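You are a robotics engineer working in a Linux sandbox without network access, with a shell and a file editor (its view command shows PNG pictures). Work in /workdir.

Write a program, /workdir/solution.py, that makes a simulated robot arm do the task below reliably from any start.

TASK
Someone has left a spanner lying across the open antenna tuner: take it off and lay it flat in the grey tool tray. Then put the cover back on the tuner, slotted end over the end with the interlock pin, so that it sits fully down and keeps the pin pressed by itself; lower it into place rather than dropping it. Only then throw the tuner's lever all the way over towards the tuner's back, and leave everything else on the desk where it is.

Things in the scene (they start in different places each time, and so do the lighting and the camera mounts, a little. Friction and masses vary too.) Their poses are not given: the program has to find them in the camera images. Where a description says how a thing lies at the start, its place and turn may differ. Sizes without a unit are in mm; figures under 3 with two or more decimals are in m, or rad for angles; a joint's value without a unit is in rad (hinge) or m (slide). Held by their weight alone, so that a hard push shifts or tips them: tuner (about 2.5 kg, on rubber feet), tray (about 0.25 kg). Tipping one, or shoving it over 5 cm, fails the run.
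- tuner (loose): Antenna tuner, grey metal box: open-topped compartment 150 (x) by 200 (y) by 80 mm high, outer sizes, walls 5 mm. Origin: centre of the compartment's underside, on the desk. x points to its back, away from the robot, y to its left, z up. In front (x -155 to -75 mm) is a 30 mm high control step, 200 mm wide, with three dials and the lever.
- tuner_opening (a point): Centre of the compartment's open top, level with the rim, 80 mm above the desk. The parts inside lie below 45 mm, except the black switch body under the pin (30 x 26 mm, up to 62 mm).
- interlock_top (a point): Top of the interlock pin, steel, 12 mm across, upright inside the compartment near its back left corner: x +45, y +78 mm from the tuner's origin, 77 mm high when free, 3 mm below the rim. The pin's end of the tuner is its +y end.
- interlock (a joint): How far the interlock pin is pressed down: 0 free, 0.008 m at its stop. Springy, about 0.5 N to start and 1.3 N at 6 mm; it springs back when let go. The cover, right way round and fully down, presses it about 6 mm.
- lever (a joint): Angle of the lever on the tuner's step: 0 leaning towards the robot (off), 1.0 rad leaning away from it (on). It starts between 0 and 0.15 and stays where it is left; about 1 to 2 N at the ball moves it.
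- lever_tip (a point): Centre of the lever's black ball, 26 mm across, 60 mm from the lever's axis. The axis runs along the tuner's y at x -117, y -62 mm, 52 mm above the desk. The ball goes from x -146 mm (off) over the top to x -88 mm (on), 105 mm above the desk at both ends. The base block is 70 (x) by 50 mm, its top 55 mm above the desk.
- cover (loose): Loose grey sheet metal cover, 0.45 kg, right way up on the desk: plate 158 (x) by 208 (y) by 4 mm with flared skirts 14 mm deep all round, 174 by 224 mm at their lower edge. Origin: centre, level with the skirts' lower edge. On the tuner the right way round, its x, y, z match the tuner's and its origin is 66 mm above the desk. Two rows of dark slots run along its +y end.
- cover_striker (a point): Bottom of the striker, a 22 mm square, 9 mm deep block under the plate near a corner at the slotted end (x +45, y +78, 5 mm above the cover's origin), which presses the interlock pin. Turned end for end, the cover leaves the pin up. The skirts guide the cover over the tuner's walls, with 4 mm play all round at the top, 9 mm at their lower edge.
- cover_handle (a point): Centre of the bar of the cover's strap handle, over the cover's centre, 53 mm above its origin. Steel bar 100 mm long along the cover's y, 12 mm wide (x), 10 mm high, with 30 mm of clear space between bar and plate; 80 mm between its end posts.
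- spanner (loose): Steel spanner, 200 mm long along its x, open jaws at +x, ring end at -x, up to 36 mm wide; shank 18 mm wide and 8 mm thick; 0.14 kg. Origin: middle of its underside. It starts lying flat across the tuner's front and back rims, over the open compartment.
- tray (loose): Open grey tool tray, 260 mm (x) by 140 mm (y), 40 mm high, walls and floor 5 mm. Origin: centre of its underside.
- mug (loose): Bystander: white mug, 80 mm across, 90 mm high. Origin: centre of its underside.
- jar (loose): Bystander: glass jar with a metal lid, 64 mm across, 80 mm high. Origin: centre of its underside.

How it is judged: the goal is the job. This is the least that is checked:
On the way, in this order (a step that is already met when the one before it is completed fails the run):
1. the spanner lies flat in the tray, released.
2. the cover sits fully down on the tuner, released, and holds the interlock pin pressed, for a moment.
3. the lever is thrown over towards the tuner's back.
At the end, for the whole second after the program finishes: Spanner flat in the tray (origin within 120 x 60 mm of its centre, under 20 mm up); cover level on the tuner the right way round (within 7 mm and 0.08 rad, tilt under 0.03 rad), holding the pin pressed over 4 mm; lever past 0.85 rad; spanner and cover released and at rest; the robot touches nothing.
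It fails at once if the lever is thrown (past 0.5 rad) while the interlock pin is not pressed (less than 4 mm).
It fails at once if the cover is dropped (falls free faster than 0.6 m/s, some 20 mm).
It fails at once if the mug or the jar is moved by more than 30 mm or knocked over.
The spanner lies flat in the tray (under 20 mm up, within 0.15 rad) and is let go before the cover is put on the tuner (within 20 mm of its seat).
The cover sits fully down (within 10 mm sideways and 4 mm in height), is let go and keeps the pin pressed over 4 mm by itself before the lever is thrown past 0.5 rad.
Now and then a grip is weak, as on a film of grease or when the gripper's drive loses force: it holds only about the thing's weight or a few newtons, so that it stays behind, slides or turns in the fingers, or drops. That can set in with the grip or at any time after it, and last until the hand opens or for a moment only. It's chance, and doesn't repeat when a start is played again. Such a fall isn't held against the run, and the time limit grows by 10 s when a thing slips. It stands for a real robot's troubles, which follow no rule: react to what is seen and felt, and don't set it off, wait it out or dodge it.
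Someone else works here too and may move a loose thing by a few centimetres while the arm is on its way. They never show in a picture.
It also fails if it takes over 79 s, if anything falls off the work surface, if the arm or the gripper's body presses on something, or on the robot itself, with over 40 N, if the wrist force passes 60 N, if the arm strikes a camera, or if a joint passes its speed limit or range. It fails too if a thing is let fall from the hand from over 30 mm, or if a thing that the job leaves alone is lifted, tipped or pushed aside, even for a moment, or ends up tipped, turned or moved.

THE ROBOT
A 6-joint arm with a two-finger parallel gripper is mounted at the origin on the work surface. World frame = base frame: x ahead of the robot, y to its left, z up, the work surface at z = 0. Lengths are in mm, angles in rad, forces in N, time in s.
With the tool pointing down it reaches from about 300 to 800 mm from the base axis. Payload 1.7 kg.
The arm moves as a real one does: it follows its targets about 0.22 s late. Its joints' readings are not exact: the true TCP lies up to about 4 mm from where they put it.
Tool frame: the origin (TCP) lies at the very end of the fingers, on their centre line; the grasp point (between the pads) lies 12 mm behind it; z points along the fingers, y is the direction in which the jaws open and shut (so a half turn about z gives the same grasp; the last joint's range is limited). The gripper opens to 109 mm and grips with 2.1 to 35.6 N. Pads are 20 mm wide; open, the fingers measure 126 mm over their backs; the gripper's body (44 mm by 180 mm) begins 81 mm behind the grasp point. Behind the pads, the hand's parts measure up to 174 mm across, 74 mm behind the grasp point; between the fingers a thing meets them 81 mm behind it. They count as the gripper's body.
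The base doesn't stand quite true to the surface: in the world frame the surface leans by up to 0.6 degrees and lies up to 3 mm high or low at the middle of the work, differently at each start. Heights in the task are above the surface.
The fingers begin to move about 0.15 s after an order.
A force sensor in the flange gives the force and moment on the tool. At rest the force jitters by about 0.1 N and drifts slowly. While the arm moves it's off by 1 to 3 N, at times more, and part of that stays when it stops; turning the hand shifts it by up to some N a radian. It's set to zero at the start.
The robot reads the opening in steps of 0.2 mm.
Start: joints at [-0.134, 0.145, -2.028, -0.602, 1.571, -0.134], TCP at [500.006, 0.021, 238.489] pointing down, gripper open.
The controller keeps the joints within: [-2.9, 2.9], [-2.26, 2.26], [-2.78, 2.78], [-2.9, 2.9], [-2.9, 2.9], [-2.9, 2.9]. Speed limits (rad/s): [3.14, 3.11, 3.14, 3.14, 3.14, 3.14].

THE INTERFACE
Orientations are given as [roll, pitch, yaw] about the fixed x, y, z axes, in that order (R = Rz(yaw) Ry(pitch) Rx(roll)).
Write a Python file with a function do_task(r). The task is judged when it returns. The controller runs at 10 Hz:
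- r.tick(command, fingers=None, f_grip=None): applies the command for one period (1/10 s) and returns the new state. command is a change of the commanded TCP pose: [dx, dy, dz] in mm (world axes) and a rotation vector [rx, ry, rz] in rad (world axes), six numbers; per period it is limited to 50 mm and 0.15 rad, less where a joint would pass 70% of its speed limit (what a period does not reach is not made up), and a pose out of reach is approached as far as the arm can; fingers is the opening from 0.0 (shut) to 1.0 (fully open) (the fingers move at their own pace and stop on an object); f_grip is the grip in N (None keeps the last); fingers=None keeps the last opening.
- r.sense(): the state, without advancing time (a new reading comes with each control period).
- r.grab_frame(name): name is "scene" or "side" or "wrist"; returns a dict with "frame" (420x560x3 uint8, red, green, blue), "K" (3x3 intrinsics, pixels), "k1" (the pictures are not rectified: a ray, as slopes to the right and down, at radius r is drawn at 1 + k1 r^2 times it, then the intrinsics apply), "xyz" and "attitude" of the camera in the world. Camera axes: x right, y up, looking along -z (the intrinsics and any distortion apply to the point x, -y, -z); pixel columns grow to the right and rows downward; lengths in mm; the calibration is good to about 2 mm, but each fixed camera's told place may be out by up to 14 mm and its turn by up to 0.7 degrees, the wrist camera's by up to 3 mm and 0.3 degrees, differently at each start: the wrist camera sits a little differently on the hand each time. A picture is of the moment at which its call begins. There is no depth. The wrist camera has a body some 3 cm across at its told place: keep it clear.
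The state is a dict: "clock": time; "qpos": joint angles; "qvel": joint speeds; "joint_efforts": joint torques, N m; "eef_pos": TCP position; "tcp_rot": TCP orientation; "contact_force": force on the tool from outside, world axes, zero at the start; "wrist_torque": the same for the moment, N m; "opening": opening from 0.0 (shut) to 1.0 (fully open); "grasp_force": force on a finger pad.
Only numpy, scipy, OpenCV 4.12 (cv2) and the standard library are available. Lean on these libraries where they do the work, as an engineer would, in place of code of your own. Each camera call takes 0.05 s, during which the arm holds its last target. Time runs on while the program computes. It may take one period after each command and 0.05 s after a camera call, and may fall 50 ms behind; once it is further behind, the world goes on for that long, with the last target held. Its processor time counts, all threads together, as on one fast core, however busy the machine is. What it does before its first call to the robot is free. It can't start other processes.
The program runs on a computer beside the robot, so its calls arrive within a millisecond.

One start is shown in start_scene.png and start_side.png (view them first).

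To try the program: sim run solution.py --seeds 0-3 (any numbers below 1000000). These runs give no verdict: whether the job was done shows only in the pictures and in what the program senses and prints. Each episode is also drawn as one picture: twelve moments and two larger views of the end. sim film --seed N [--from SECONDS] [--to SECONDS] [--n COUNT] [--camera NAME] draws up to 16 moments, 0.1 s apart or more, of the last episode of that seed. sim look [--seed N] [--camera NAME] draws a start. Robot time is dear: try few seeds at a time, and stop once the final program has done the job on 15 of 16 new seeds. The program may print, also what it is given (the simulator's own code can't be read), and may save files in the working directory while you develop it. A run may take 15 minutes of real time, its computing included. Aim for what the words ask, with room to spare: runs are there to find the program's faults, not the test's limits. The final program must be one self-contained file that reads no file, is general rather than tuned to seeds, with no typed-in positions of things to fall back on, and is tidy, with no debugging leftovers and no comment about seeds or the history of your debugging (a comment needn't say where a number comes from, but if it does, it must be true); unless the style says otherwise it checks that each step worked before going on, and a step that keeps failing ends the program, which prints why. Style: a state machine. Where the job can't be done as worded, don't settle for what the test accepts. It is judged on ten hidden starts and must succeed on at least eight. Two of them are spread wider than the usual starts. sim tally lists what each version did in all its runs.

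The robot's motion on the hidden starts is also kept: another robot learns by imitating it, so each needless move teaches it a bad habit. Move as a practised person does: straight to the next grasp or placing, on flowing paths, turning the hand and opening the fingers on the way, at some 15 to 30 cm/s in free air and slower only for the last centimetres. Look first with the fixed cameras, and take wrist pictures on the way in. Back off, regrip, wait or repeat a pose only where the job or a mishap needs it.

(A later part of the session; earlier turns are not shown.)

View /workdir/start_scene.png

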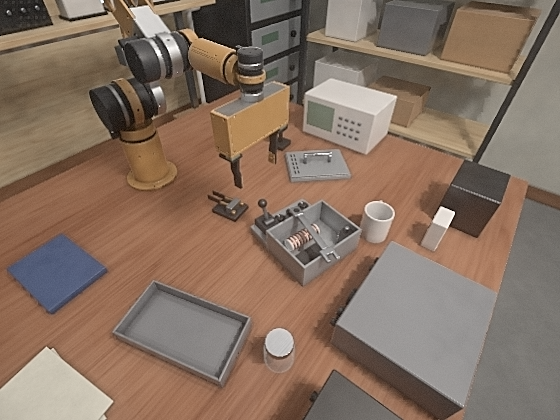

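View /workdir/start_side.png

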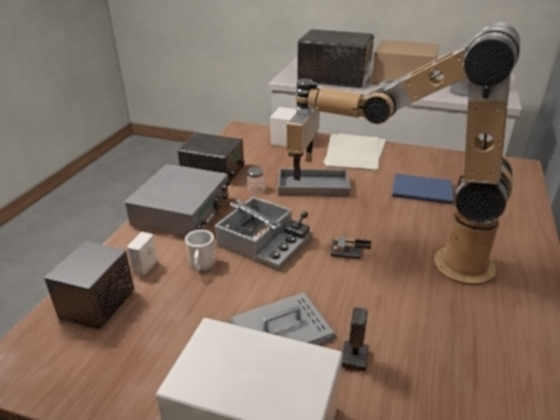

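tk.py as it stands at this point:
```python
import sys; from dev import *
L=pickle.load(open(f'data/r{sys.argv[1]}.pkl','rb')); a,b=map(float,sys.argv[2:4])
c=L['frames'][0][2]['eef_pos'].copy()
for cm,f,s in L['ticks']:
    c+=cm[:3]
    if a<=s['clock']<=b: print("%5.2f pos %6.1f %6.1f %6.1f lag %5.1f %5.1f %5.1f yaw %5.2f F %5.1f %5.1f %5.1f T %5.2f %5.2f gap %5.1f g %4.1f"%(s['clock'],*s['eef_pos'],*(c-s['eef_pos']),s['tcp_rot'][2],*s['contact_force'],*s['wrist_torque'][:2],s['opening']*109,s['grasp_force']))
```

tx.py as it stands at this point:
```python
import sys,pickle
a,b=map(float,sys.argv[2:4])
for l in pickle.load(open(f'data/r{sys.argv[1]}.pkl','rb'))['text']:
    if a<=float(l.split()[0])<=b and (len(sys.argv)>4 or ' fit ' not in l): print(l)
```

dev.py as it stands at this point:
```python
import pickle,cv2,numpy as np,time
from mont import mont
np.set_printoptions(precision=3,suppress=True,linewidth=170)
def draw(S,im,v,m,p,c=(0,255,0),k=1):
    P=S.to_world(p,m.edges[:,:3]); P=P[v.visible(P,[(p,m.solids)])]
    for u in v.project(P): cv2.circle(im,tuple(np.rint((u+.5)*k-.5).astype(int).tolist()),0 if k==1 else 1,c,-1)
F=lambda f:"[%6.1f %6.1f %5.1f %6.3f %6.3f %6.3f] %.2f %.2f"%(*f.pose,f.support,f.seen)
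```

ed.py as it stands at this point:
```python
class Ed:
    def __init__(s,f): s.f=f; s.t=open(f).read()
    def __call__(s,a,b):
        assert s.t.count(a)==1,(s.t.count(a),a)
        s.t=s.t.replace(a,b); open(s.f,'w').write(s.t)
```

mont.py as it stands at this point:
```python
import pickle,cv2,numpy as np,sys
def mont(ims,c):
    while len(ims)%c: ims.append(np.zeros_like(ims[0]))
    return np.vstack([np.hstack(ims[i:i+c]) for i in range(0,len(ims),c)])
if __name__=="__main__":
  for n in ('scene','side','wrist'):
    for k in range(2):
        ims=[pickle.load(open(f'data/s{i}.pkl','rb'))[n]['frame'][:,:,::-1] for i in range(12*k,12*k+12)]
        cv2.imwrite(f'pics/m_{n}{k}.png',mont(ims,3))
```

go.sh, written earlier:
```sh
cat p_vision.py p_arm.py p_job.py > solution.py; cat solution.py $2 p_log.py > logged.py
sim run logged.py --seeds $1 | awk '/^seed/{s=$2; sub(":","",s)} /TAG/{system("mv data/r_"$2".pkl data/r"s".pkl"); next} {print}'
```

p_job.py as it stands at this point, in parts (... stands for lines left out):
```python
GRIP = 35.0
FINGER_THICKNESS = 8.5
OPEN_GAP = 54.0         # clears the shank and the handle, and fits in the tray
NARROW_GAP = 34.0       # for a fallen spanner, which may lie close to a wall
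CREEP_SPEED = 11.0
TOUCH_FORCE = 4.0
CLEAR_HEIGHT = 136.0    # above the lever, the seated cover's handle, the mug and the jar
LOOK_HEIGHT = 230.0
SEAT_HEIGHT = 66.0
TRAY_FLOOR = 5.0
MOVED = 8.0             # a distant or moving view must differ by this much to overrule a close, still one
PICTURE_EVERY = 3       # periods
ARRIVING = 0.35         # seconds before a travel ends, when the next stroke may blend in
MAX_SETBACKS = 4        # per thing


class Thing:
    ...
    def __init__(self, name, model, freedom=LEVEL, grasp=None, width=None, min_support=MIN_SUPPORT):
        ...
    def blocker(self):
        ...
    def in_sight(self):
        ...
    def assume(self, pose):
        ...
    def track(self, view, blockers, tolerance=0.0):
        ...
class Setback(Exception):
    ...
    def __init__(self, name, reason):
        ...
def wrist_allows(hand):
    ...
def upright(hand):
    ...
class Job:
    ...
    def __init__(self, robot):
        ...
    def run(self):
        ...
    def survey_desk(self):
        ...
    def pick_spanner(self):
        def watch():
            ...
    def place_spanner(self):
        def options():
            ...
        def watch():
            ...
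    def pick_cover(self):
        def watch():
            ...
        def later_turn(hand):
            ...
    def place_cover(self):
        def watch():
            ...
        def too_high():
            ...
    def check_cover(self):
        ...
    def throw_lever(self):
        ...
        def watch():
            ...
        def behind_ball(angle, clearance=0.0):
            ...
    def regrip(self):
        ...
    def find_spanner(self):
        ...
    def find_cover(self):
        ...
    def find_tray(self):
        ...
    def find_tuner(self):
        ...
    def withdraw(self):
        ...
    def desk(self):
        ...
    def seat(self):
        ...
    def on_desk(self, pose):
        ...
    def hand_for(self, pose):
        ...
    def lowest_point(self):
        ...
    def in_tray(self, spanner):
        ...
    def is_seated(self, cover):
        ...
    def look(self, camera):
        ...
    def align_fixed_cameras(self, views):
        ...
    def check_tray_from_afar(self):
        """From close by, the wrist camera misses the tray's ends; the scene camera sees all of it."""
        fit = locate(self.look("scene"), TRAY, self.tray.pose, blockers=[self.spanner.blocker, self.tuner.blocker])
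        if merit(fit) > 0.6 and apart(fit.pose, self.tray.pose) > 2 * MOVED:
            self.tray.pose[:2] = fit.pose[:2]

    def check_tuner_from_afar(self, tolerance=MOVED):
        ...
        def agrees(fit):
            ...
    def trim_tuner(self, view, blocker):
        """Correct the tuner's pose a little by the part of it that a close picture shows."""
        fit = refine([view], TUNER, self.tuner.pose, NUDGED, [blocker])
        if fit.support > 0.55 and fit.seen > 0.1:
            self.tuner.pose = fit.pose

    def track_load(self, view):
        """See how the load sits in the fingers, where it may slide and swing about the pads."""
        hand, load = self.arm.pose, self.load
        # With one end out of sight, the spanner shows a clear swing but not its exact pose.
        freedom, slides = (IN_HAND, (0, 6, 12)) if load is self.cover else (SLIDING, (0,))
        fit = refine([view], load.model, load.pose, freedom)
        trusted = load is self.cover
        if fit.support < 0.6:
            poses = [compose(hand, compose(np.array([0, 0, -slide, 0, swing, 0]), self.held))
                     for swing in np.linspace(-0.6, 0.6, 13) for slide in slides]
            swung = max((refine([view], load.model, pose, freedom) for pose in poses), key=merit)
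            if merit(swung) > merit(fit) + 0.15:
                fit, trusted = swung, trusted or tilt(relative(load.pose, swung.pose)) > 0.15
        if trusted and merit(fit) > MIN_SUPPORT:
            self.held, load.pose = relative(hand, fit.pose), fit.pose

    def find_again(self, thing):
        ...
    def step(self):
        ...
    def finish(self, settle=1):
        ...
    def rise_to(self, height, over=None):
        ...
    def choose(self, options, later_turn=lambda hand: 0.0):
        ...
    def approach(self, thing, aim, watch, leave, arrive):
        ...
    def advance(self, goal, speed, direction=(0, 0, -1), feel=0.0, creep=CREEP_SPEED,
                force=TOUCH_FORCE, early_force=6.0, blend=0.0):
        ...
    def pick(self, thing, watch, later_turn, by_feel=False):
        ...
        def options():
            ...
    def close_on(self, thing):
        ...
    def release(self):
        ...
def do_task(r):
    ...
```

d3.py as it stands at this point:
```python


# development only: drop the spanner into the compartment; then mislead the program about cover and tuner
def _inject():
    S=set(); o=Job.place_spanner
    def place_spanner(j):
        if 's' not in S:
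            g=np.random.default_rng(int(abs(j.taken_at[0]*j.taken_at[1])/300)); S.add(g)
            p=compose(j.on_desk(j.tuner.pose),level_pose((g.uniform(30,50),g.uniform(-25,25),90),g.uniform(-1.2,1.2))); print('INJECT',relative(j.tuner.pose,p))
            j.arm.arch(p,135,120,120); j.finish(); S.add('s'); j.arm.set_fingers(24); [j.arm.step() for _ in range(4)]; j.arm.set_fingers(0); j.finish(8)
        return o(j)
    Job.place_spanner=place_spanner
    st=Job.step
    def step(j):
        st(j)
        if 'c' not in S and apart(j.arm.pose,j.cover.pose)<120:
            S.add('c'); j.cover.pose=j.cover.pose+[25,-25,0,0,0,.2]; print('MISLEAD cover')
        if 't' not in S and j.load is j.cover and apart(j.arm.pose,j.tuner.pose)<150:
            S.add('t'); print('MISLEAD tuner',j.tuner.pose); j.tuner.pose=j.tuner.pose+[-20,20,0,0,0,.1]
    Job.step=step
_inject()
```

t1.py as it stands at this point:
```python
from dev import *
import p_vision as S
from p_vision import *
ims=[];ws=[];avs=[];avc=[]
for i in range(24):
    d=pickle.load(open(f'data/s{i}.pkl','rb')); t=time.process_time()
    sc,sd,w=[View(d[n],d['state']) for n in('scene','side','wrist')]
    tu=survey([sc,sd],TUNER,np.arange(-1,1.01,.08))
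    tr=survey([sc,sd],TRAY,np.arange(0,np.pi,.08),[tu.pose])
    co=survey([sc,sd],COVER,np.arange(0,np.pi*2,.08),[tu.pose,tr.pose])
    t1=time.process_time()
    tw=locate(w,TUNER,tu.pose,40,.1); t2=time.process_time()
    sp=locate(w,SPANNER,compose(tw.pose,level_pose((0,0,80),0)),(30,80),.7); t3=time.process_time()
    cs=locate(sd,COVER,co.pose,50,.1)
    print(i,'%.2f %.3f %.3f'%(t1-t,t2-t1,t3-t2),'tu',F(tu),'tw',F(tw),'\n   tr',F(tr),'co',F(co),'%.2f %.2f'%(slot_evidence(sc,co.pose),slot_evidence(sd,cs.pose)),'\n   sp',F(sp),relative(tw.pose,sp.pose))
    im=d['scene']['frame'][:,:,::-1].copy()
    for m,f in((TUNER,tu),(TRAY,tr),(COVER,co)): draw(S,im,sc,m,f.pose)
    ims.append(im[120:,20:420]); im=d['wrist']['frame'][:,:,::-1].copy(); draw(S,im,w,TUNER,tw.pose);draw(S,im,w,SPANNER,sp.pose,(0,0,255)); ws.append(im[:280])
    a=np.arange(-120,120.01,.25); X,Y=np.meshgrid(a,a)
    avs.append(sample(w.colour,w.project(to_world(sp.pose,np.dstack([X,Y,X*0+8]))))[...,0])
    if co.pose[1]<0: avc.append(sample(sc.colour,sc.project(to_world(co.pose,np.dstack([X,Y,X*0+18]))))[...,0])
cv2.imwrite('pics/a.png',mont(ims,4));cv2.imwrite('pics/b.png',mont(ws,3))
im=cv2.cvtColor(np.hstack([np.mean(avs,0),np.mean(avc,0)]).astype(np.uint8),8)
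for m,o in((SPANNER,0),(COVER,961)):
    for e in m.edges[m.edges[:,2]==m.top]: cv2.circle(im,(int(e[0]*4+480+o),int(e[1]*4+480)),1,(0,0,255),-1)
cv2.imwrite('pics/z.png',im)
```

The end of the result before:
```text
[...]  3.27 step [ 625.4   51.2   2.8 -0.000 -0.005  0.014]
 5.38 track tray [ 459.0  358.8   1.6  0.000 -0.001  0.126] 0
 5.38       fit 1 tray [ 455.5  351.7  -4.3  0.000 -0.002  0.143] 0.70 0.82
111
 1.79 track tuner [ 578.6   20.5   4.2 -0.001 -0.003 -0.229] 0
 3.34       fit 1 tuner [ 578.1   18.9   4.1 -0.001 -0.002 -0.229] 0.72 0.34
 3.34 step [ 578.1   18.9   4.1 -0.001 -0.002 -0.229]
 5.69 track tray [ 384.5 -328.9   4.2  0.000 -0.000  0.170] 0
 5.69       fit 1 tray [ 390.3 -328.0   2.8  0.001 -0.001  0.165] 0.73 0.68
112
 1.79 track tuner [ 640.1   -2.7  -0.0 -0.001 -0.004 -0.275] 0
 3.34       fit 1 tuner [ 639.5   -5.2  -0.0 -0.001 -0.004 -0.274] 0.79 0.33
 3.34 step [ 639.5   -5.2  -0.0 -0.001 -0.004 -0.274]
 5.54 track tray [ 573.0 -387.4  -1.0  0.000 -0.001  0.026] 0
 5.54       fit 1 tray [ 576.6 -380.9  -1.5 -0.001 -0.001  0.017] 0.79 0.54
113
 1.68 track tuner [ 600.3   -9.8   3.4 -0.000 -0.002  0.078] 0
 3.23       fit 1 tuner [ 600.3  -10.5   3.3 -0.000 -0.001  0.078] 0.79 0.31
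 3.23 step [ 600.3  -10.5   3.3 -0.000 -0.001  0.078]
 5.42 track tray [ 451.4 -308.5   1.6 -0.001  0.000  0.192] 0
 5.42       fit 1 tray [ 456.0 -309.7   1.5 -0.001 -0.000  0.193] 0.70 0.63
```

```bash
cd /workdir; python3 tk.py 110 5.6 7.1; python3 tx.py 110 3 7 | grep held | tail -2; cat > sp.py <<'E'
from dev import *
import sys
im=np.full((900,1600,3),255,np.uint8)
for k,sd in enumerate(sys.argv[1:]):
    L=pickle.load(open(f'data/r{sd}.pkl','rb')); t=np.array([s['clock'] for *_,s in L['ticks']]); p=np.array([s['eef_pos'] for *_,s in L['ticks']]); q=np.array([s['qpos'] for *_,s in L['ticks']])
    v=np.r_[0,np.linalg.norm(np.diff(p,axis=0),axis=1)/np.diff(t)]; y0=295+300*k; print(sd,v.max(),abs(q).max(0))
    for h in(0,150,300): cv2.line(im,(0,int(y0-h*.85)),(1600,int(y0-h*.85)),(200,200,200))
    for a,c in((v,(0,0,255)),(p[:,2],(255,0,0)),(np.array([s['opening']*109 for *_,s in L['ticks']]),(0,160,0))): cv2.polylines(im,[np.c_[t*68,y0-a*.85].astype(np.int32)],0,c,2)
cv2.imwrite('pics/a.png',im)
E
python3 sp.py 106 110 111
```

View /workdir/pics/a.png

```text
 5.78 pos  458.1  357.6   76.9 lag   2.5   2.9 -15.5 yaw  0.11 F   0.4   0.0  -1.4 T -0.07  0.19 gap  17.5 g 35.0
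 5.88 pos  459.3  359.3   71.6 lag   1.4   1.3 -16.0 yaw  0.10 F  -0.3   0.7   1.2 T -0.08  0.11 gap  17.5 g 35.0
 5.97 pos  460.0  360.6   65.3 lag   0.7  -0.0 -17.7 yaw  0.10 F   0.0   0.4  -1.2 T -0.01  0.16 gap  17.5 g 35.0
 6.08 pos  460.3  360.8   58.3 lag   0.5  -0.3 -20.7 yaw  0.09 F  -0.5   0.1  -0.2 T -0.02  0.14 gap  17.5 g 35.0
 6.17 pos  459.6  360.1   48.8 lag   1.1   0.4 -21.1 yaw  0.09 F  -0.2   0.9  -0.4 T -0.07  0.17 gap  17.5 g 35.0
 6.28 pos  459.5  359.9   38.5 lag   1.2   0.7 -18.8 yaw  0.09 F  -0.1   0.8  -0.1 T -0.07  0.16 gap  17.5 g 35.0
 6.38 pos  460.0  360.1   29.2 lag   0.7   0.5 -13.6 yaw  0.09 F  -0.6  -0.1   0.2 T -0.05  0.16 gap  17.5 g 35.0
 6.47 pos  460.3  360.2   22.1 lag   0.4   0.3  -8.0 yaw  0.09 F   0.7   0.7   2.5 T -0.11  0.21 gap  17.5 g 35.0
 6.58 pos  461.0  360.7   18.5 lag  -0.3  -0.1  -5.5 yaw  0.09 F   0.8  -0.8   3.2 T -0.17  0.24 gap  17.5 g 35.0
 6.67 pos  461.3  360.8   16.5 lag  -0.6  -0.3  -4.7 yaw  0.09 F   1.5   0.1   3.9 T -0.22  0.24 gap  17.5 g 35.0
 6.78 pos  461.4  360.9   15.1 lag  -0.0  -0.1   2.9 yaw  0.09 F   1.3   0.4   3.4 T -0.12  0.22 gap  17.5 g 35.0
 6.88 pos  461.3  360.9   15.0 lag  -0.0  -0.1   3.0 yaw  0.09 F   0.4   1.3   3.6 T -0.13  0.36 gap  17.5 g 35.0
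 6.97 pos  461.7  361.1   16.1 lag  -0.3  -0.3   1.9 yaw  0.09 F  -0.1   1.2   0.6 T -0.06  0.11 gap  21.0 g  0.0
 7.08 pos  461.9  361.2   17.5 lag  -0.5  -0.4   0.5 yaw  0.09 F   0.3   1.3  -0.1 T -0.06  0.12 gap  34.7 g  0.0
 5.38 held [  -1.5   -1.3   1.8 -0.000  0.198  0.035]
 5.58 held [  -1.5   -1.3   1.8 -0.000  0.198  0.035]
106 303.3045200615409 [0.678 0.885 2.343 1.218 1.572 1.397]
110 290.76718060998985 [0.633 0.939 2.386 1.576 1.615 1.532]
111 297.75069968187677 [0.839 0.882 2.577 1.435 1.573 1.717]
```

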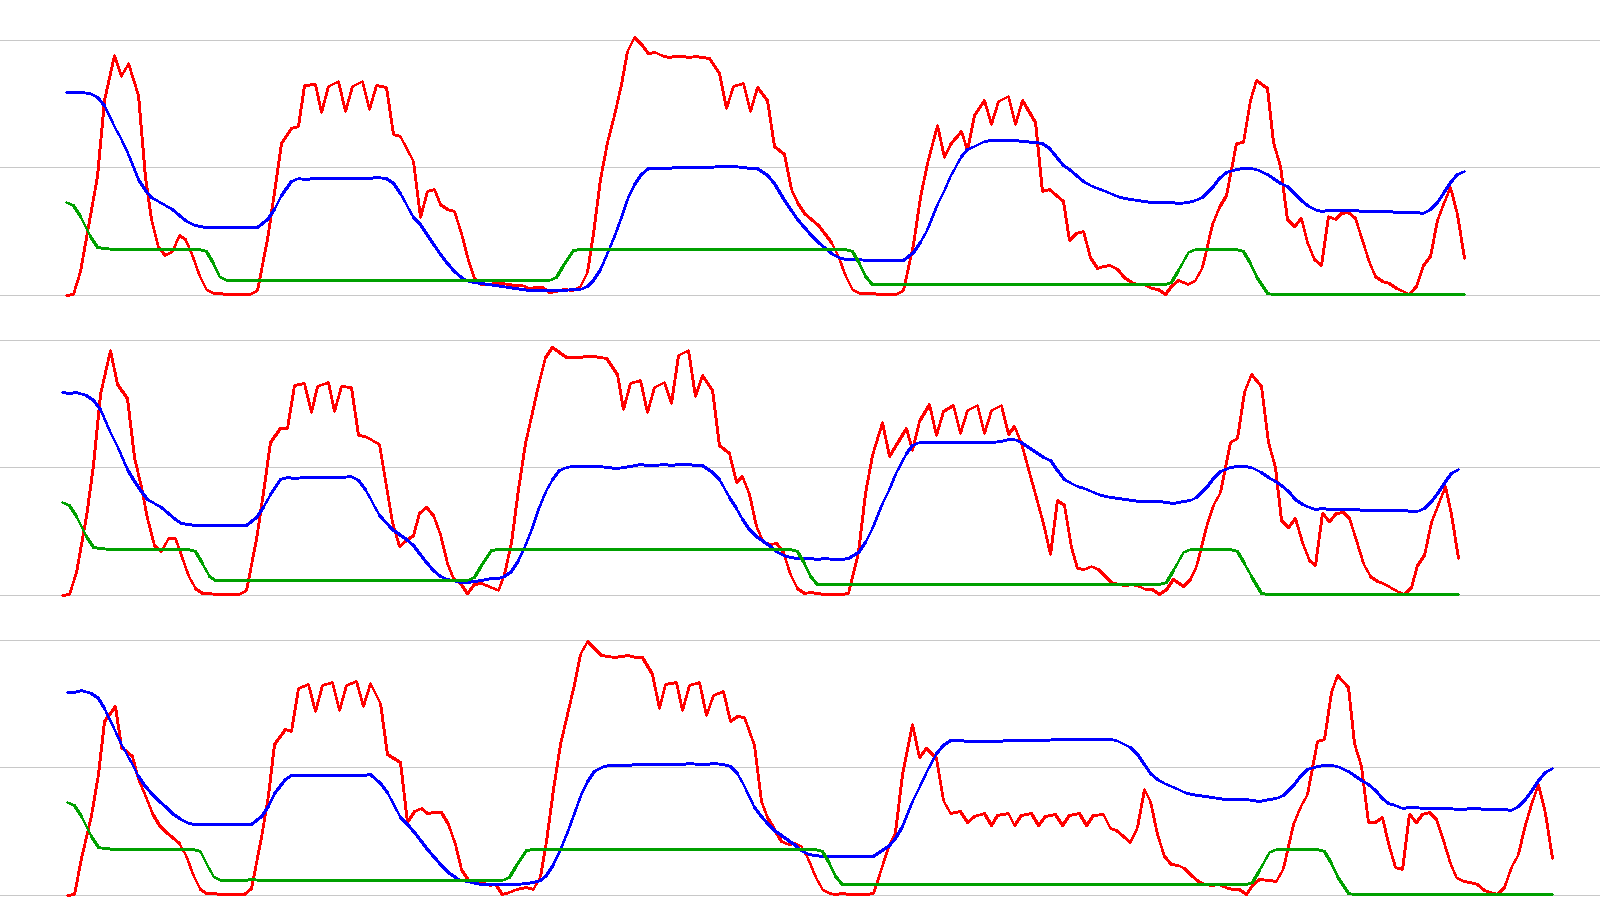

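```bash
cd /workdir; python3 tx.py 110 5.3 5.4 all | grep spanner | awk '{print $(NF-1)}' | xargs; python3 - <<'E'
from ed import Ed
R=Ed('p_job.py')
R('''                fit, trusted = swung, trusted or tilt(relative(load.pose, swung.pose)) > 0.15
''','''                fit = swung
                trusted |= merit(fit) > 0.62 and tilt(relative(load.pose, fit.pose)) > 0.25
''')
R("MOVED = 8.0             #","MOVED = 10.0            #")
R("> 2 * MOVED","> 1.6 * MOVED")
R('''fit.seen > 0.1:
''','''fit.seen > 0.1:
            for correction in self.corrections.values():
                correction[:2] += (fit.pose - self.tuner.pose)[:2]
''')
R('''"""Correct the tuner's pose a little by the part of it that a close picture shows."""''','''"""Trim the tuner's pose, and the fixed cameras with it, by the part that a close picture shows."""''')
E
cat p_drop.py > d5.py; cat >> d5.py <<'E'
WHICH={'cover':(14,24)}
def _weak():
    o=Job.close_on; S=set()
    def close_on(j,t):
        o(j,t)
        if t.name not in S: S.add(t.name); j.arm.set_fingers(0,8); j.arm.step(); print('WEAK',t.name)
    Job.close_on=close_on
_weak()
E
cat > d6.py <<'E'

def _never():
    o=Job.approach
    def approach(j,t,*a,**k):
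        o(j,t,*a,**k)
        if t is j.tray: raise Setback('tray','(test) is refused')
    Job.approach=approach
_never(); MAX_SETBACKS=1
E
sed -i 's/g.uniform(30,50)/g.uniform(38,50)*g.choice([1,1,-1])/; s/g.uniform(-1.2,1.2)/g.uniform(-.75,.9)/' d3.py
(bash go.sh 30-31 d5.py; bash go.sh 32 d6.py; bash go.sh 24-26 d3.py) | grep -v drawn
```

```text
0.70
seed 30: ran (32.37 s, 1.82 s of it while the program computed)
  peaks (forces smoothed over 0.04 s; joint_speed as a share of its limit): {'wrist_N': 16.09, 'joint_speed': 0.44}
  printed:
    WEAK spanner
     3.69 SETBACK [ 628.5  -58.2  79.7 -0.000 -0.003  0.113] gap 17.9
    place_spanner: the grip on the spanner went weak
     8.19 touch True [ 1.4 -1.4 -0.2]
     8.49 in_tray True [   1.1    1.4   5.0  0.000  0.001 -3.139]
    WEAK cover
    INJECT cover 16
    13.64 SETBACK [ 452.0  385.1  38.6  0.001 -0.003 -0.288] gap 12.0
    place_cover: the grip on the cover went weak
    16.79 SETBACK [ 555.4  116.1 185.6 -0.008 -0.010  0.743] gap 0.7
    place_cover: the cover slipped out of the fingers
    18.24 fallen [ 535.7  172.8   0.8 -0.003 -0.002 -1.064] 0.57 0.90
    26.07 touch True [ 1.6 -0.3  1.1]
    30.02 touch True [ 1.8 -0.2  0.2]
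    30.93 cover [  -0.5   -0.8   0.7  0.001 -0.000  0.001] [0, 1]
    Done: spanner in the tray, cover seated, lever thrown.
seed 31: ran (30.7 s, 1.85 s of it while the program computed)
  peaks (forces smoothed over 0.04 s; joint_speed as a share of its limit): {'wrist_N': 13.93, 'joint_speed': 0.51}; upsets: ['tray was moved 18 mm at 5.7 s']
  printed:
    WEAK spanner
     3.69 SETBACK [ 622.4   -7.4  80.7 -0.001 -0.003 -0.165] gap 18.0
    place_spanner: the grip on the spanner went weak
     8.54 touch True [ 1.4 -0.7 -1.7]
     8.84 in_tray True [  -1.4    0.4   5.0 -0.001 -0.000  3.139]
    WEAK cover
    INJECT cover 20
    13.69 SETBACK [ 412.9  283.7  43.9 -0.000 -0.003 -0.140] gap 12.0
    place_cover: the grip on the cover went weak
    17.43 SETBACK [ 616.9   38.8 162.1 -0.003 -0.001  1.558] gap 0.5
    place_cover: the cover slipped out of the fingers
    18.68 fallen [ 601.2   60.7  82.2 -0.052 -0.117 -0.151] 0.58 0.80
    24.85 touch True [ 2.3 -0.  -0.3]
    28.35 touch True [-1.5 -0.   0.3]
    29.25 cover [  -0.3    0.3   2.8  0.006  0.004  0.000] [0, 1]
    Done: spanner in the tray, cover seated, lever thrown.
2 run
seed 32: ran (17.97 s, 0.77 s of it while the program computed)
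  peaks (forces smoothed over 0.04 s; joint_speed as a share of its limit): {'wrist_N': 10.45, 'joint_speed': 0.26}
  printed:
     5.49 SETBACK [ 521.2  381.8 113.5 -0.000 -0.001  0.051] gap 17.5
    place_spanner: the tray (test) is refused
     8.32 SETBACK [ 521.1  394.6 130.9  0.001 -0.005  0.054] gap 17.5
    place_spanner: the tray (test) is refused
    Giving up after 2 tries: the tray (test) is refused.
    14.82 touch True [ 1.9 -0.  -0.1]
1 run
seed 24: ran (32.65 s, 1.4 s of it while the program computed)
  peaks (forces smoothed over 0.04 s; joint_speed as a share of its limit): {'wrist_N': 22.49, 'joint_speed': 0.4}; upsets: ['tray was moved 35 mm at 13.8 s']
  printed:
    INJECT [40.883  8.199 89.855  0.001  0.003  0.379]
     5.58 SETBACK [ 669.8  -41.4  92.7 -0.001 -0.002  0.395] gap 0.9
    place_spanner: the spanner slipped out of the fingers
     7.23 fallen [ 654.2  -40.8  61.7 -0.005 -0.302  0.418] 0.56 0.96
     7.23 in_tray False [ 140.8  276.5  62.6 -0.002 -0.294  0.124]
    12.35 touch False [ 2.7  0.9 -7.4]
    16.70 touch True [ 1.1 -0.5 -1.8]
    17.00 in_tray True [   1.6   -1.4   5.0 -0.000  0.001 -0.005]
    MISLEAD cover
    MISLEAD tuner [628.746 -50.129   1.634  -0.     -0.004   0.016]
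    26.60 touch True [ 1.8 -0.3  1.4]
    30.30 touch True [ 0. -0.  0.]
    31.20 cover [  -0.2    1.2   1.1  0.017 -0.003  0.001] [1]
    Done: spanner in the tray, cover seated, lever thrown.
seed 25: ran (35.18 s, 1.38 s of it while the program computed)
  peaks (forces smoothed over 0.04 s; joint_speed as a share of its limit): {'wrist_N': 14.2, 'joint_speed': 0.37}
  printed:
    INJECT [-40.877 -15.547  89.98    0.     -0.001   0.88 ]
     5.97 SETBACK [ 567.7 -143.0  93.7 -0.001 -0.002  0.818] gap 0.9
    place_spanner: the spanner slipped out of the fingers
     7.62 fallen [ 586.6 -148.8  49.6 -0.004  0.433  1.119] 0.59 0.84
     7.62 in_tray False [ 209.2 -545.1  46.6  0.000  0.431  1.071]
    12.93 touch False [-1.1 -3.3 -6.9]
    13.62 SETBACK [ 586.5 -149.6  44.8 -0.000  0.429  1.119] gap 17.9
    place_spanner: the grip on the spanner went weak
    19.32 touch True [ 0.4 -0.2 -0.3]
    19.62 in_tray True [  -2.1   -0.7   5.0  0.000 -0.001  0.003]
    MISLEAD cover
    MISLEAD tuner [ 608.915 -129.998    2.683   -0.001    0.      -0.062]
    29.12 touch True [ 1.7 -0.4 -0.9]
    32.83 touch True [ 0.8 -0.1  0.4]
    33.73 cover [   2.3    3.8   0.4  0.005  0.018 -0.003] [1]
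    Done: spanner in the tray, cover seated, lever thrown.
seed 26: ran (33.92 s, 1.37 s of it while the program computed)
  peaks (forces smoothed over 0.04 s; joint_speed as a share of its limit): {'wrist_N': 20.81, 'joint_speed': 0.32}
  printed:
    INJECT [-49.172 -21.876  90.043   0.001   0.002  -0.224]
     5.47 SETBACK [ 521.0   13.3  90.0 -0.000 -0.002 -0.087] gap 0.9
    place_spanner: the spanner slipped out of the fingers
     7.12 fallen [ 540.8   18.6  60.8 -0.006  0.331 -0.124] 0.61 0.98
     7.12 in_tray False [  48.3 -354.4  61.3  0.000  0.333 -3.094]
    12.32 touch False [-2.3  0.3 -7.3]
    16.47 touch True [ 1.4 -0.8  3. ]
    16.77 in_tray True [  -1.7    4.7   5.0  0.001  0.001 -3.139]
    MISLEAD cover
    MISLEAD tuner [566.383  41.612  -0.872  -0.002  -0.002   0.137]
    27.02 touch True [ 2.1 -0.2 -0.7]
    31.57 touch True [1.3 0.1 0.2]
    32.47 cover [   0.2   -4.7   1.6 -0.010  0.003  0.002] [1]
    Done: spanner in the tray, cover seated, lever thrown.
3 run
```

```bash
cd /workdir; cat p_vision.py p_arm.py p_job.py > solution.py; python3 - <<'E'
import ast,re
s=open('solution.py').read(); t=ast.parse(s); names=set()
for n in ast.walk(t):
    if isinstance(n,(ast.FunctionDef,ast.ClassDef)): names.add(n.name)
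    if isinstance(n,ast.Name): names.add(n.id)
    if isinstance(n,ast.alias): names.add(n.asname or n.name)
import builtins
print('unused:',[n for n in names if len(re.findall(r'\b%s\b'%n,s))<2 and not hasattr(builtins,n)], 'long:',[i for i,l in enumerate(s.split('\n')) if len(l)>120], re.findall('seed|debug|open\(',s))
E
md5sum solution.py; sim run solution.py --seeds 2000-2015 | tee final.txt | grep -v -E "drawn|printed"
python3 - <<'E'
import re,cv2
from mont import mont
fs=re.findall(r'picture: (\S+)',open('final.txt').read()); ims=[]
for f in fs:
    im=cv2.resize(cv2.imread(f)[675:],None,fx=.8,fy=.8,interpolation=cv2.INTER_AREA); cv2.putText(im,f[-8:-4],(5,40),0,.8,(0,0,255),2); ims.append(im)
cv2.imwrite('pics/a.png',mont(ims[:8],2));cv2.imwrite('pics/b.png',mont(ims[8:],2))
E
```

View /workdir/pics/a.png

View /workdir/pics/b.png

```text
unused: ['do_task'] long: [] []
a9a21ec5d255e2e74ac2ca5429a7872a  solution.py
seed 2000: ran (22.92 s, 0.67 s of it while the program computed)
  peaks (forces smoothed over 0.04 s; joint_speed as a share of its limit): {'wrist_N': 22.33, 'joint_speed': 0.29}; upsets: ['tray was moved 18 mm at 4.1 s']
    Done: spanner in the tray, cover seated, lever thrown.
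seed 2001: ran (24.34 s, 0.69 s of it while the program computed)
  peaks (forces smoothed over 0.04 s; joint_speed as a share of its limit): {'wrist_N': 15.34, 'joint_speed': 0.3}
    Done: spanner in the tray, cover seated, lever thrown.
seed 2002: ran (22.37 s, 0.67 s of it while the program computed)
  peaks (forces smoothed over 0.04 s; joint_speed as a share of its limit): {'wrist_N': 19.02, 'joint_speed': 0.35}
    Done: spanner in the tray, cover seated, lever thrown.
seed 2003: ran (23.5 s, 0.7 s of it while the program computed)
  peaks (forces smoothed over 0.04 s; joint_speed as a share of its limit): {'wrist_N': 14.33, 'joint_speed': 0.27}
    Done: spanner in the tray, cover seated, lever thrown.
seed 2004: ran (23.85 s, 0.65 s of it while the program computed)
  peaks (forces smoothed over 0.04 s; joint_speed as a share of its limit): {'wrist_N': 16.77, 'joint_speed': 0.34}; upsets: ['tray was moved 35 mm at 4.3 s']
    Done: spanner in the tray, cover seated, lever thrown.
seed 2005: ran (23.7 s, 0.7 s of it while the program computed)
  peaks (forces smoothed over 0.04 s; joint_speed as a share of its limit): {'wrist_N': 18.51, 'joint_speed': 0.28}; upsets: ['tray was moved 27 mm at 4.9 s']
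    Done: spanner in the tray, cover seated, lever thrown.
seed 2006: ran (22.8 s, 0.7 s of it while the program computed)
  peaks (forces smoothed over 0.04 s; joint_speed as a share of its limit): {'wrist_N': 21.86, 'joint_speed': 0.3}; upsets: ['tray was moved 24 mm at 4.2 s']
    Done: spanner in the tray, cover seated, lever thrown.
seed 2007: ran (22.91 s, 0.66 s of it while the program computed)
  peaks (forces smoothed over 0.04 s; joint_speed as a share of its limit): {'wrist_N': 20.73, 'joint_speed': 0.54}; upsets: ['tray was moved 34 mm at 4.7 s']
    Done: spanner in the tray, cover seated, lever thrown.
seed 2008: ran (22.75 s, 0.65 s of it while the program computed)
  peaks (forces smoothed over 0.04 s; joint_speed as a share of its limit): {'wrist_N': 14.43, 'joint_speed': 0.28}
    Done: spanner in the tray, cover seated, lever thrown.
seed 2009: ran (22.88 s, 0.68 s of it while the program computed)
  peaks (forces smoothed over 0.04 s; joint_speed as a share of its limit): {'wrist_N': 22.53, 'joint_speed': 0.28}; upsets: ['tray was moved 31 mm at 4.3 s']
    Done: spanner in the tray, cover seated, lever thrown.
seed 2010: ran (24.35 s, 0.65 s of it while the program computed)
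  peaks (forces smoothed over 0.04 s; joint_speed as a share of its limit): {'wrist_N': 19.64, 'joint_speed': 0.31}
    Done: spanner in the tray, cover seated, lever thrown.
seed 2011: ran (23.23 s, 0.68 s of it while the program computed)
  peaks (forces smoothed over 0.04 s; joint_speed as a share of its limit): {'wrist_N': 14.11, 'joint_speed': 0.39}; upsets: ['tray was moved 30 mm at 4.7 s']
    Done: spanner in the tray, cover seated, lever thrown.
seed 2012: ran (24.71 s, 0.66 s of it while the program computed)
  peaks (forces smoothed over 0.04 s; joint_speed as a share of its limit): {'wrist_N': 19.0, 'joint_speed': 0.27}
    Done: spanner in the tray, cover seated, lever thrown.
seed 2013: ran (24.37 s, 0.67 s of it while the program computed)
  peaks (forces smoothed over 0.04 s; joint_speed as a share of its limit): {'wrist_N': 18.57, 'joint_speed': 0.27}; upsets: ['tray was moved 24 mm at 4.8 s']
    Done: spanner in the tray, cover seated, lever thrown.
seed 2014: ran (23.62 s, 0.62 s of it while the program computed)
  peaks (forces smoothed over 0.04 s; joint_speed as a share of its limit): {'wrist_N': 20.01, 'joint_speed': 0.48}; upsets: ['tray was moved 28 mm at 4.7 s']
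    Done: spanner in the tray, cover seated, lever thrown.
seed 2015: ran (23.21 s, 0.61 s of it while the program computed)
  peaks (forces smoothed over 0.04 s; joint_speed as a share of its limit): {'wrist_N': 19.32, 'joint_speed': 0.27}; upsets: ['tray was moved 31 mm at 4.5 s']
    Done: spanner in the tray, cover seated, lever thrown.
16 run
<stdin>:8: SyntaxWarning: invalid escape sequence '\('
```

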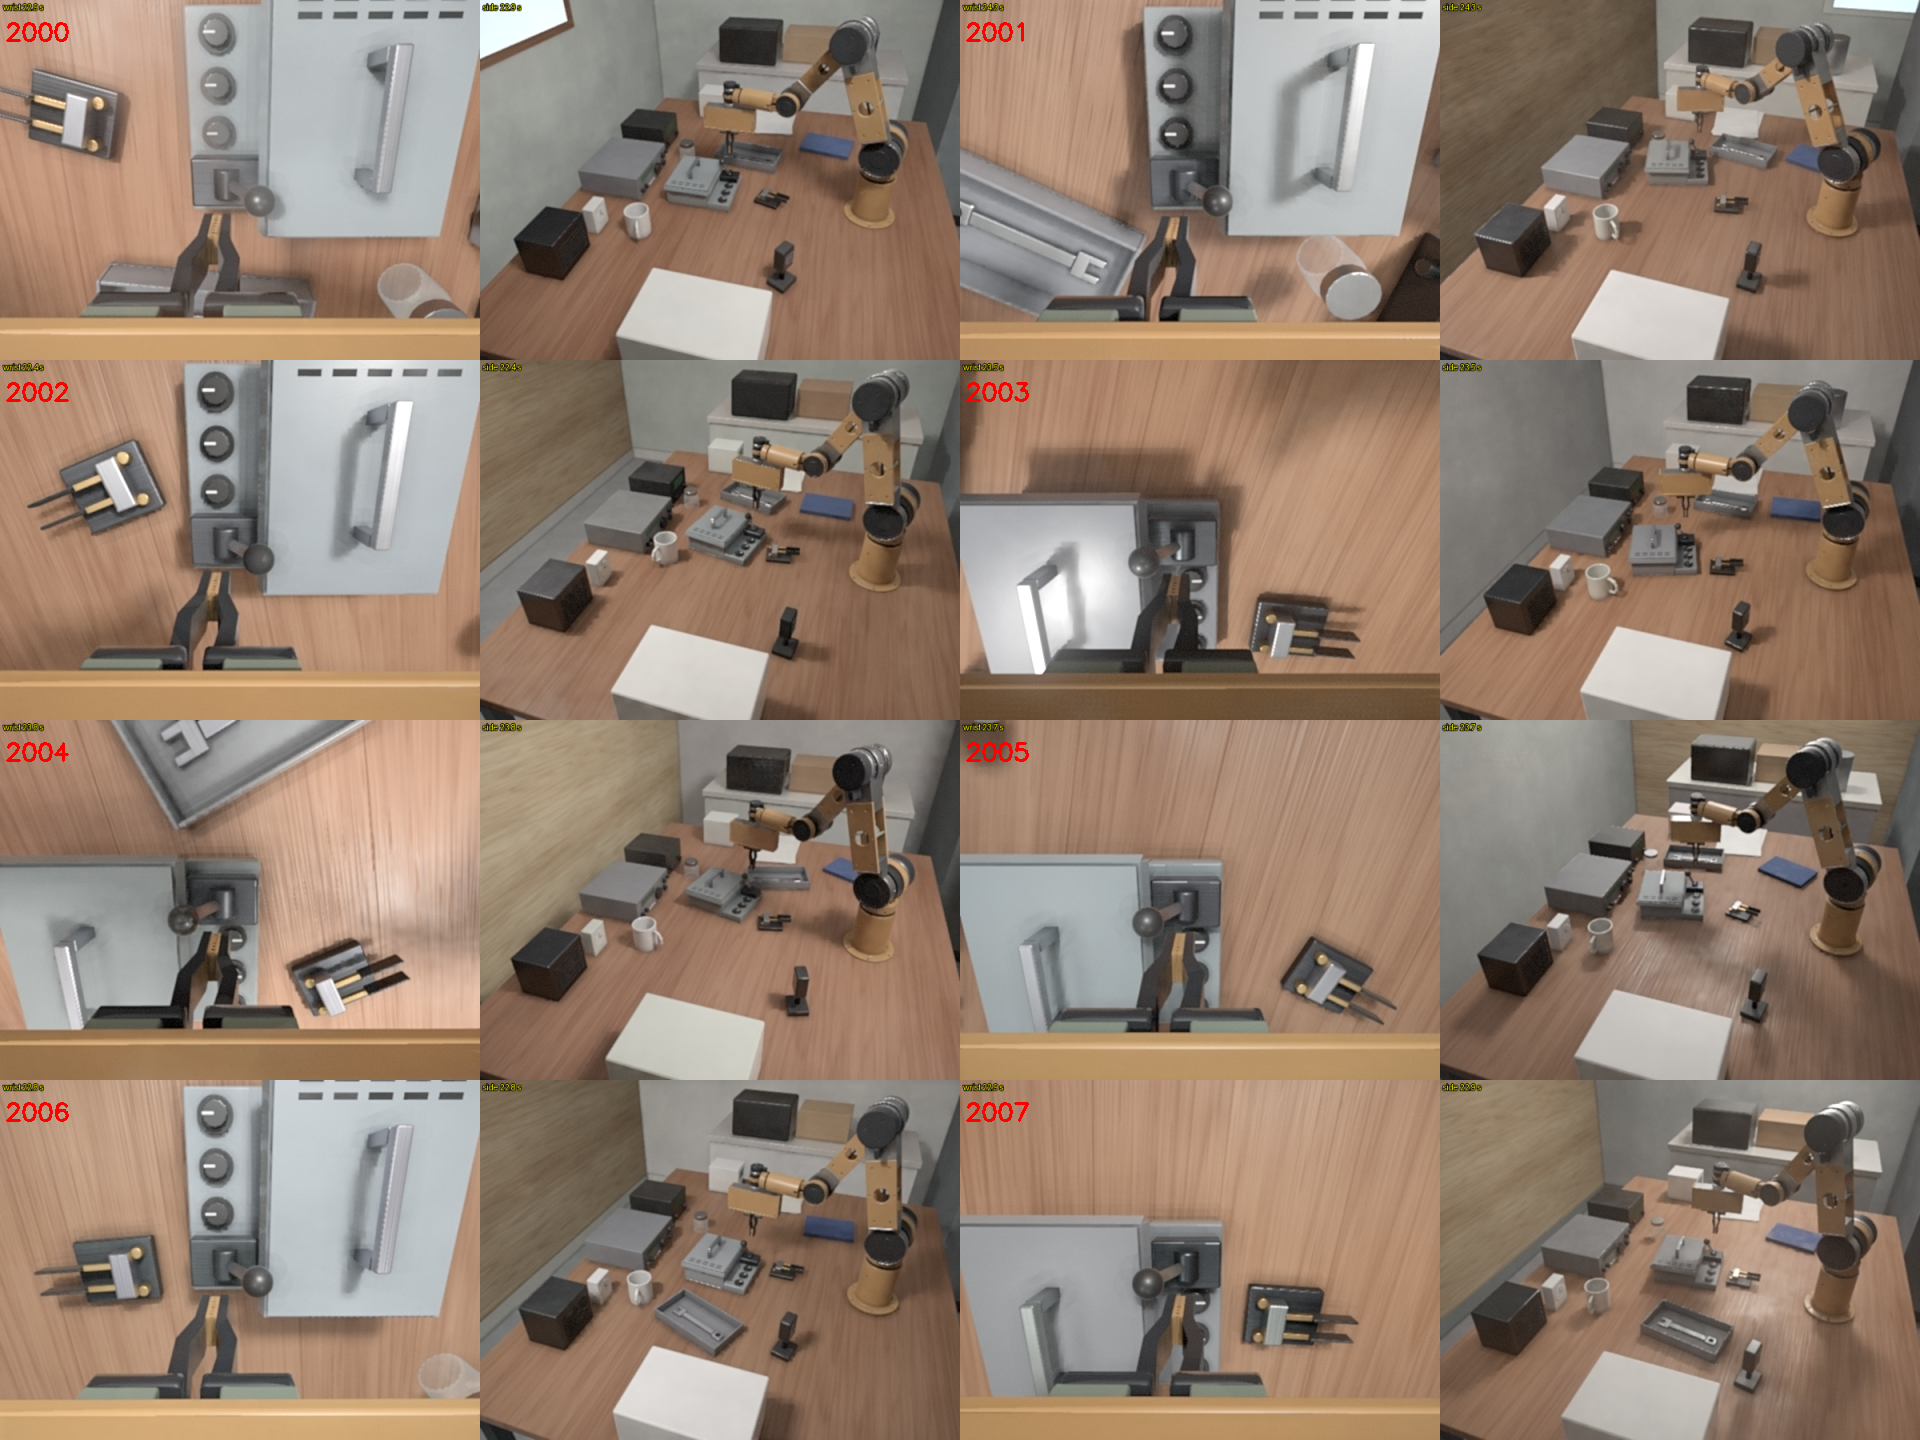

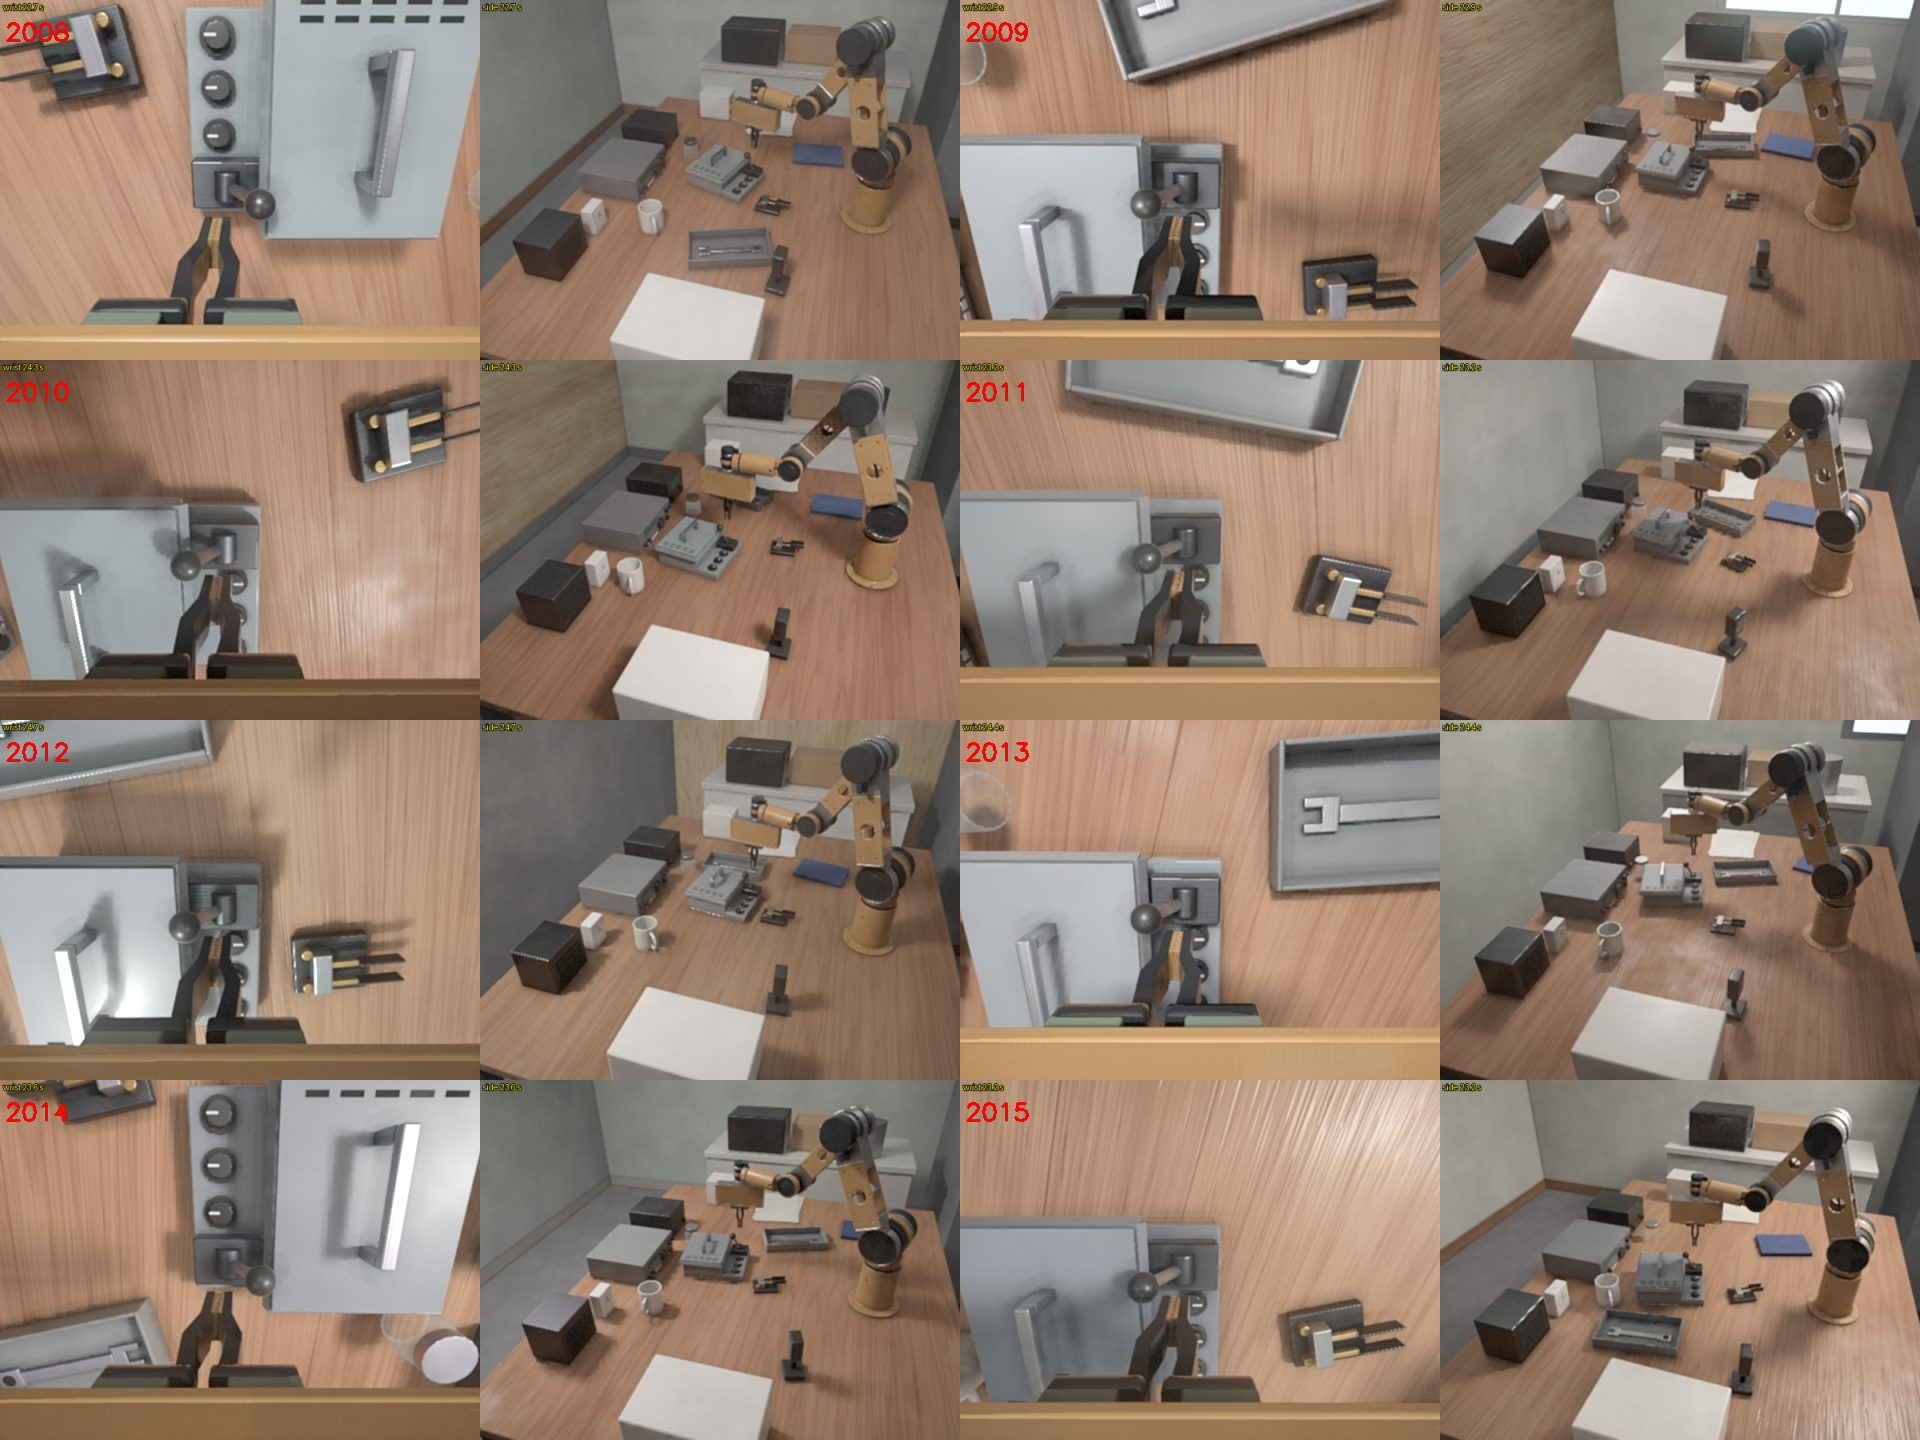

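```bash
cd /workdir; sim tally | cut -c1-220 | tail -25; mkdir -p dev; for f in *.py *.sh final.txt data; do [ $f = solution.py ] || mv $f dev/; done; rm -rf __pycache__; md5sum solution.py; ls
```

```text
versions 1-7: 37 runs
version 8, logged.py: 2 runs, on seeds 4-5; peak wrist force 38 N, highest fall 111 mm, largest shift of a thing to be left alone 0 mm
version 9, logged.py: 2 runs, on seeds 6-7; peak wrist force 17 N, highest fall 36 mm, largest shift of a thing to be left alone 0 mm
version 10, logged.py: 6 runs, on seeds 6-11; peak wrist force 22 N, highest fall 103 mm, largest shift of a thing to be left alone 0 mm
version 11, logged.py: 6 runs, on seeds 12-17; peak wrist force 21 N, highest fall 8 mm, largest shift of a thing to be left alone 4 mm
version 12, logged.py: 5 runs, on seeds 18-22; peak wrist force 60 N, highest fall 8 mm, largest shift of a thing to be left alone 0 mm
version 13, logged.py: 7 runs, on seeds 19,22,24-28; peak wrist force 3 N, highest fall 8 mm, largest shift of a thing to be left alone 0 mm
version 14, logged.py: 6 runs, on seeds 100-105; peak wrist force 24 N, highest fall 0 mm, largest shift of a thing to be left alone 0 mm
version 15, logged.py: 8 runs, on seeds 106-113; peak wrist force 22 N, highest fall 3 mm, largest shift of a thing to be left alone 0 mm
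version 16, logged.py: 2 runs, on seeds 30-31; peak wrist force 16 N, highest fall 91 mm, largest shift of a thing to be left alone 0 mm
version 17, logged.py: 1 runs, on seeds 32; peak wrist force 10 N, highest fall 0 mm, largest shift of a thing to be left alone 0 mm
version 18, logged.py: 3 runs, on seeds 24-26; peak wrist force 22 N, highest fall 9 mm, largest shift of a thing to be left alone 0 mm
version 19, solution.py as it stands: 16 runs, on seeds 2000-2015; peak wrist force 22 N, highest fall 0 mm, largest shift of a thing to be left alone 0 mm
a9a21ec5d255e2e74ac2ca5429a7872a  solution.py
dev
pics
solution.py
start_scene.png
start_side.png
```

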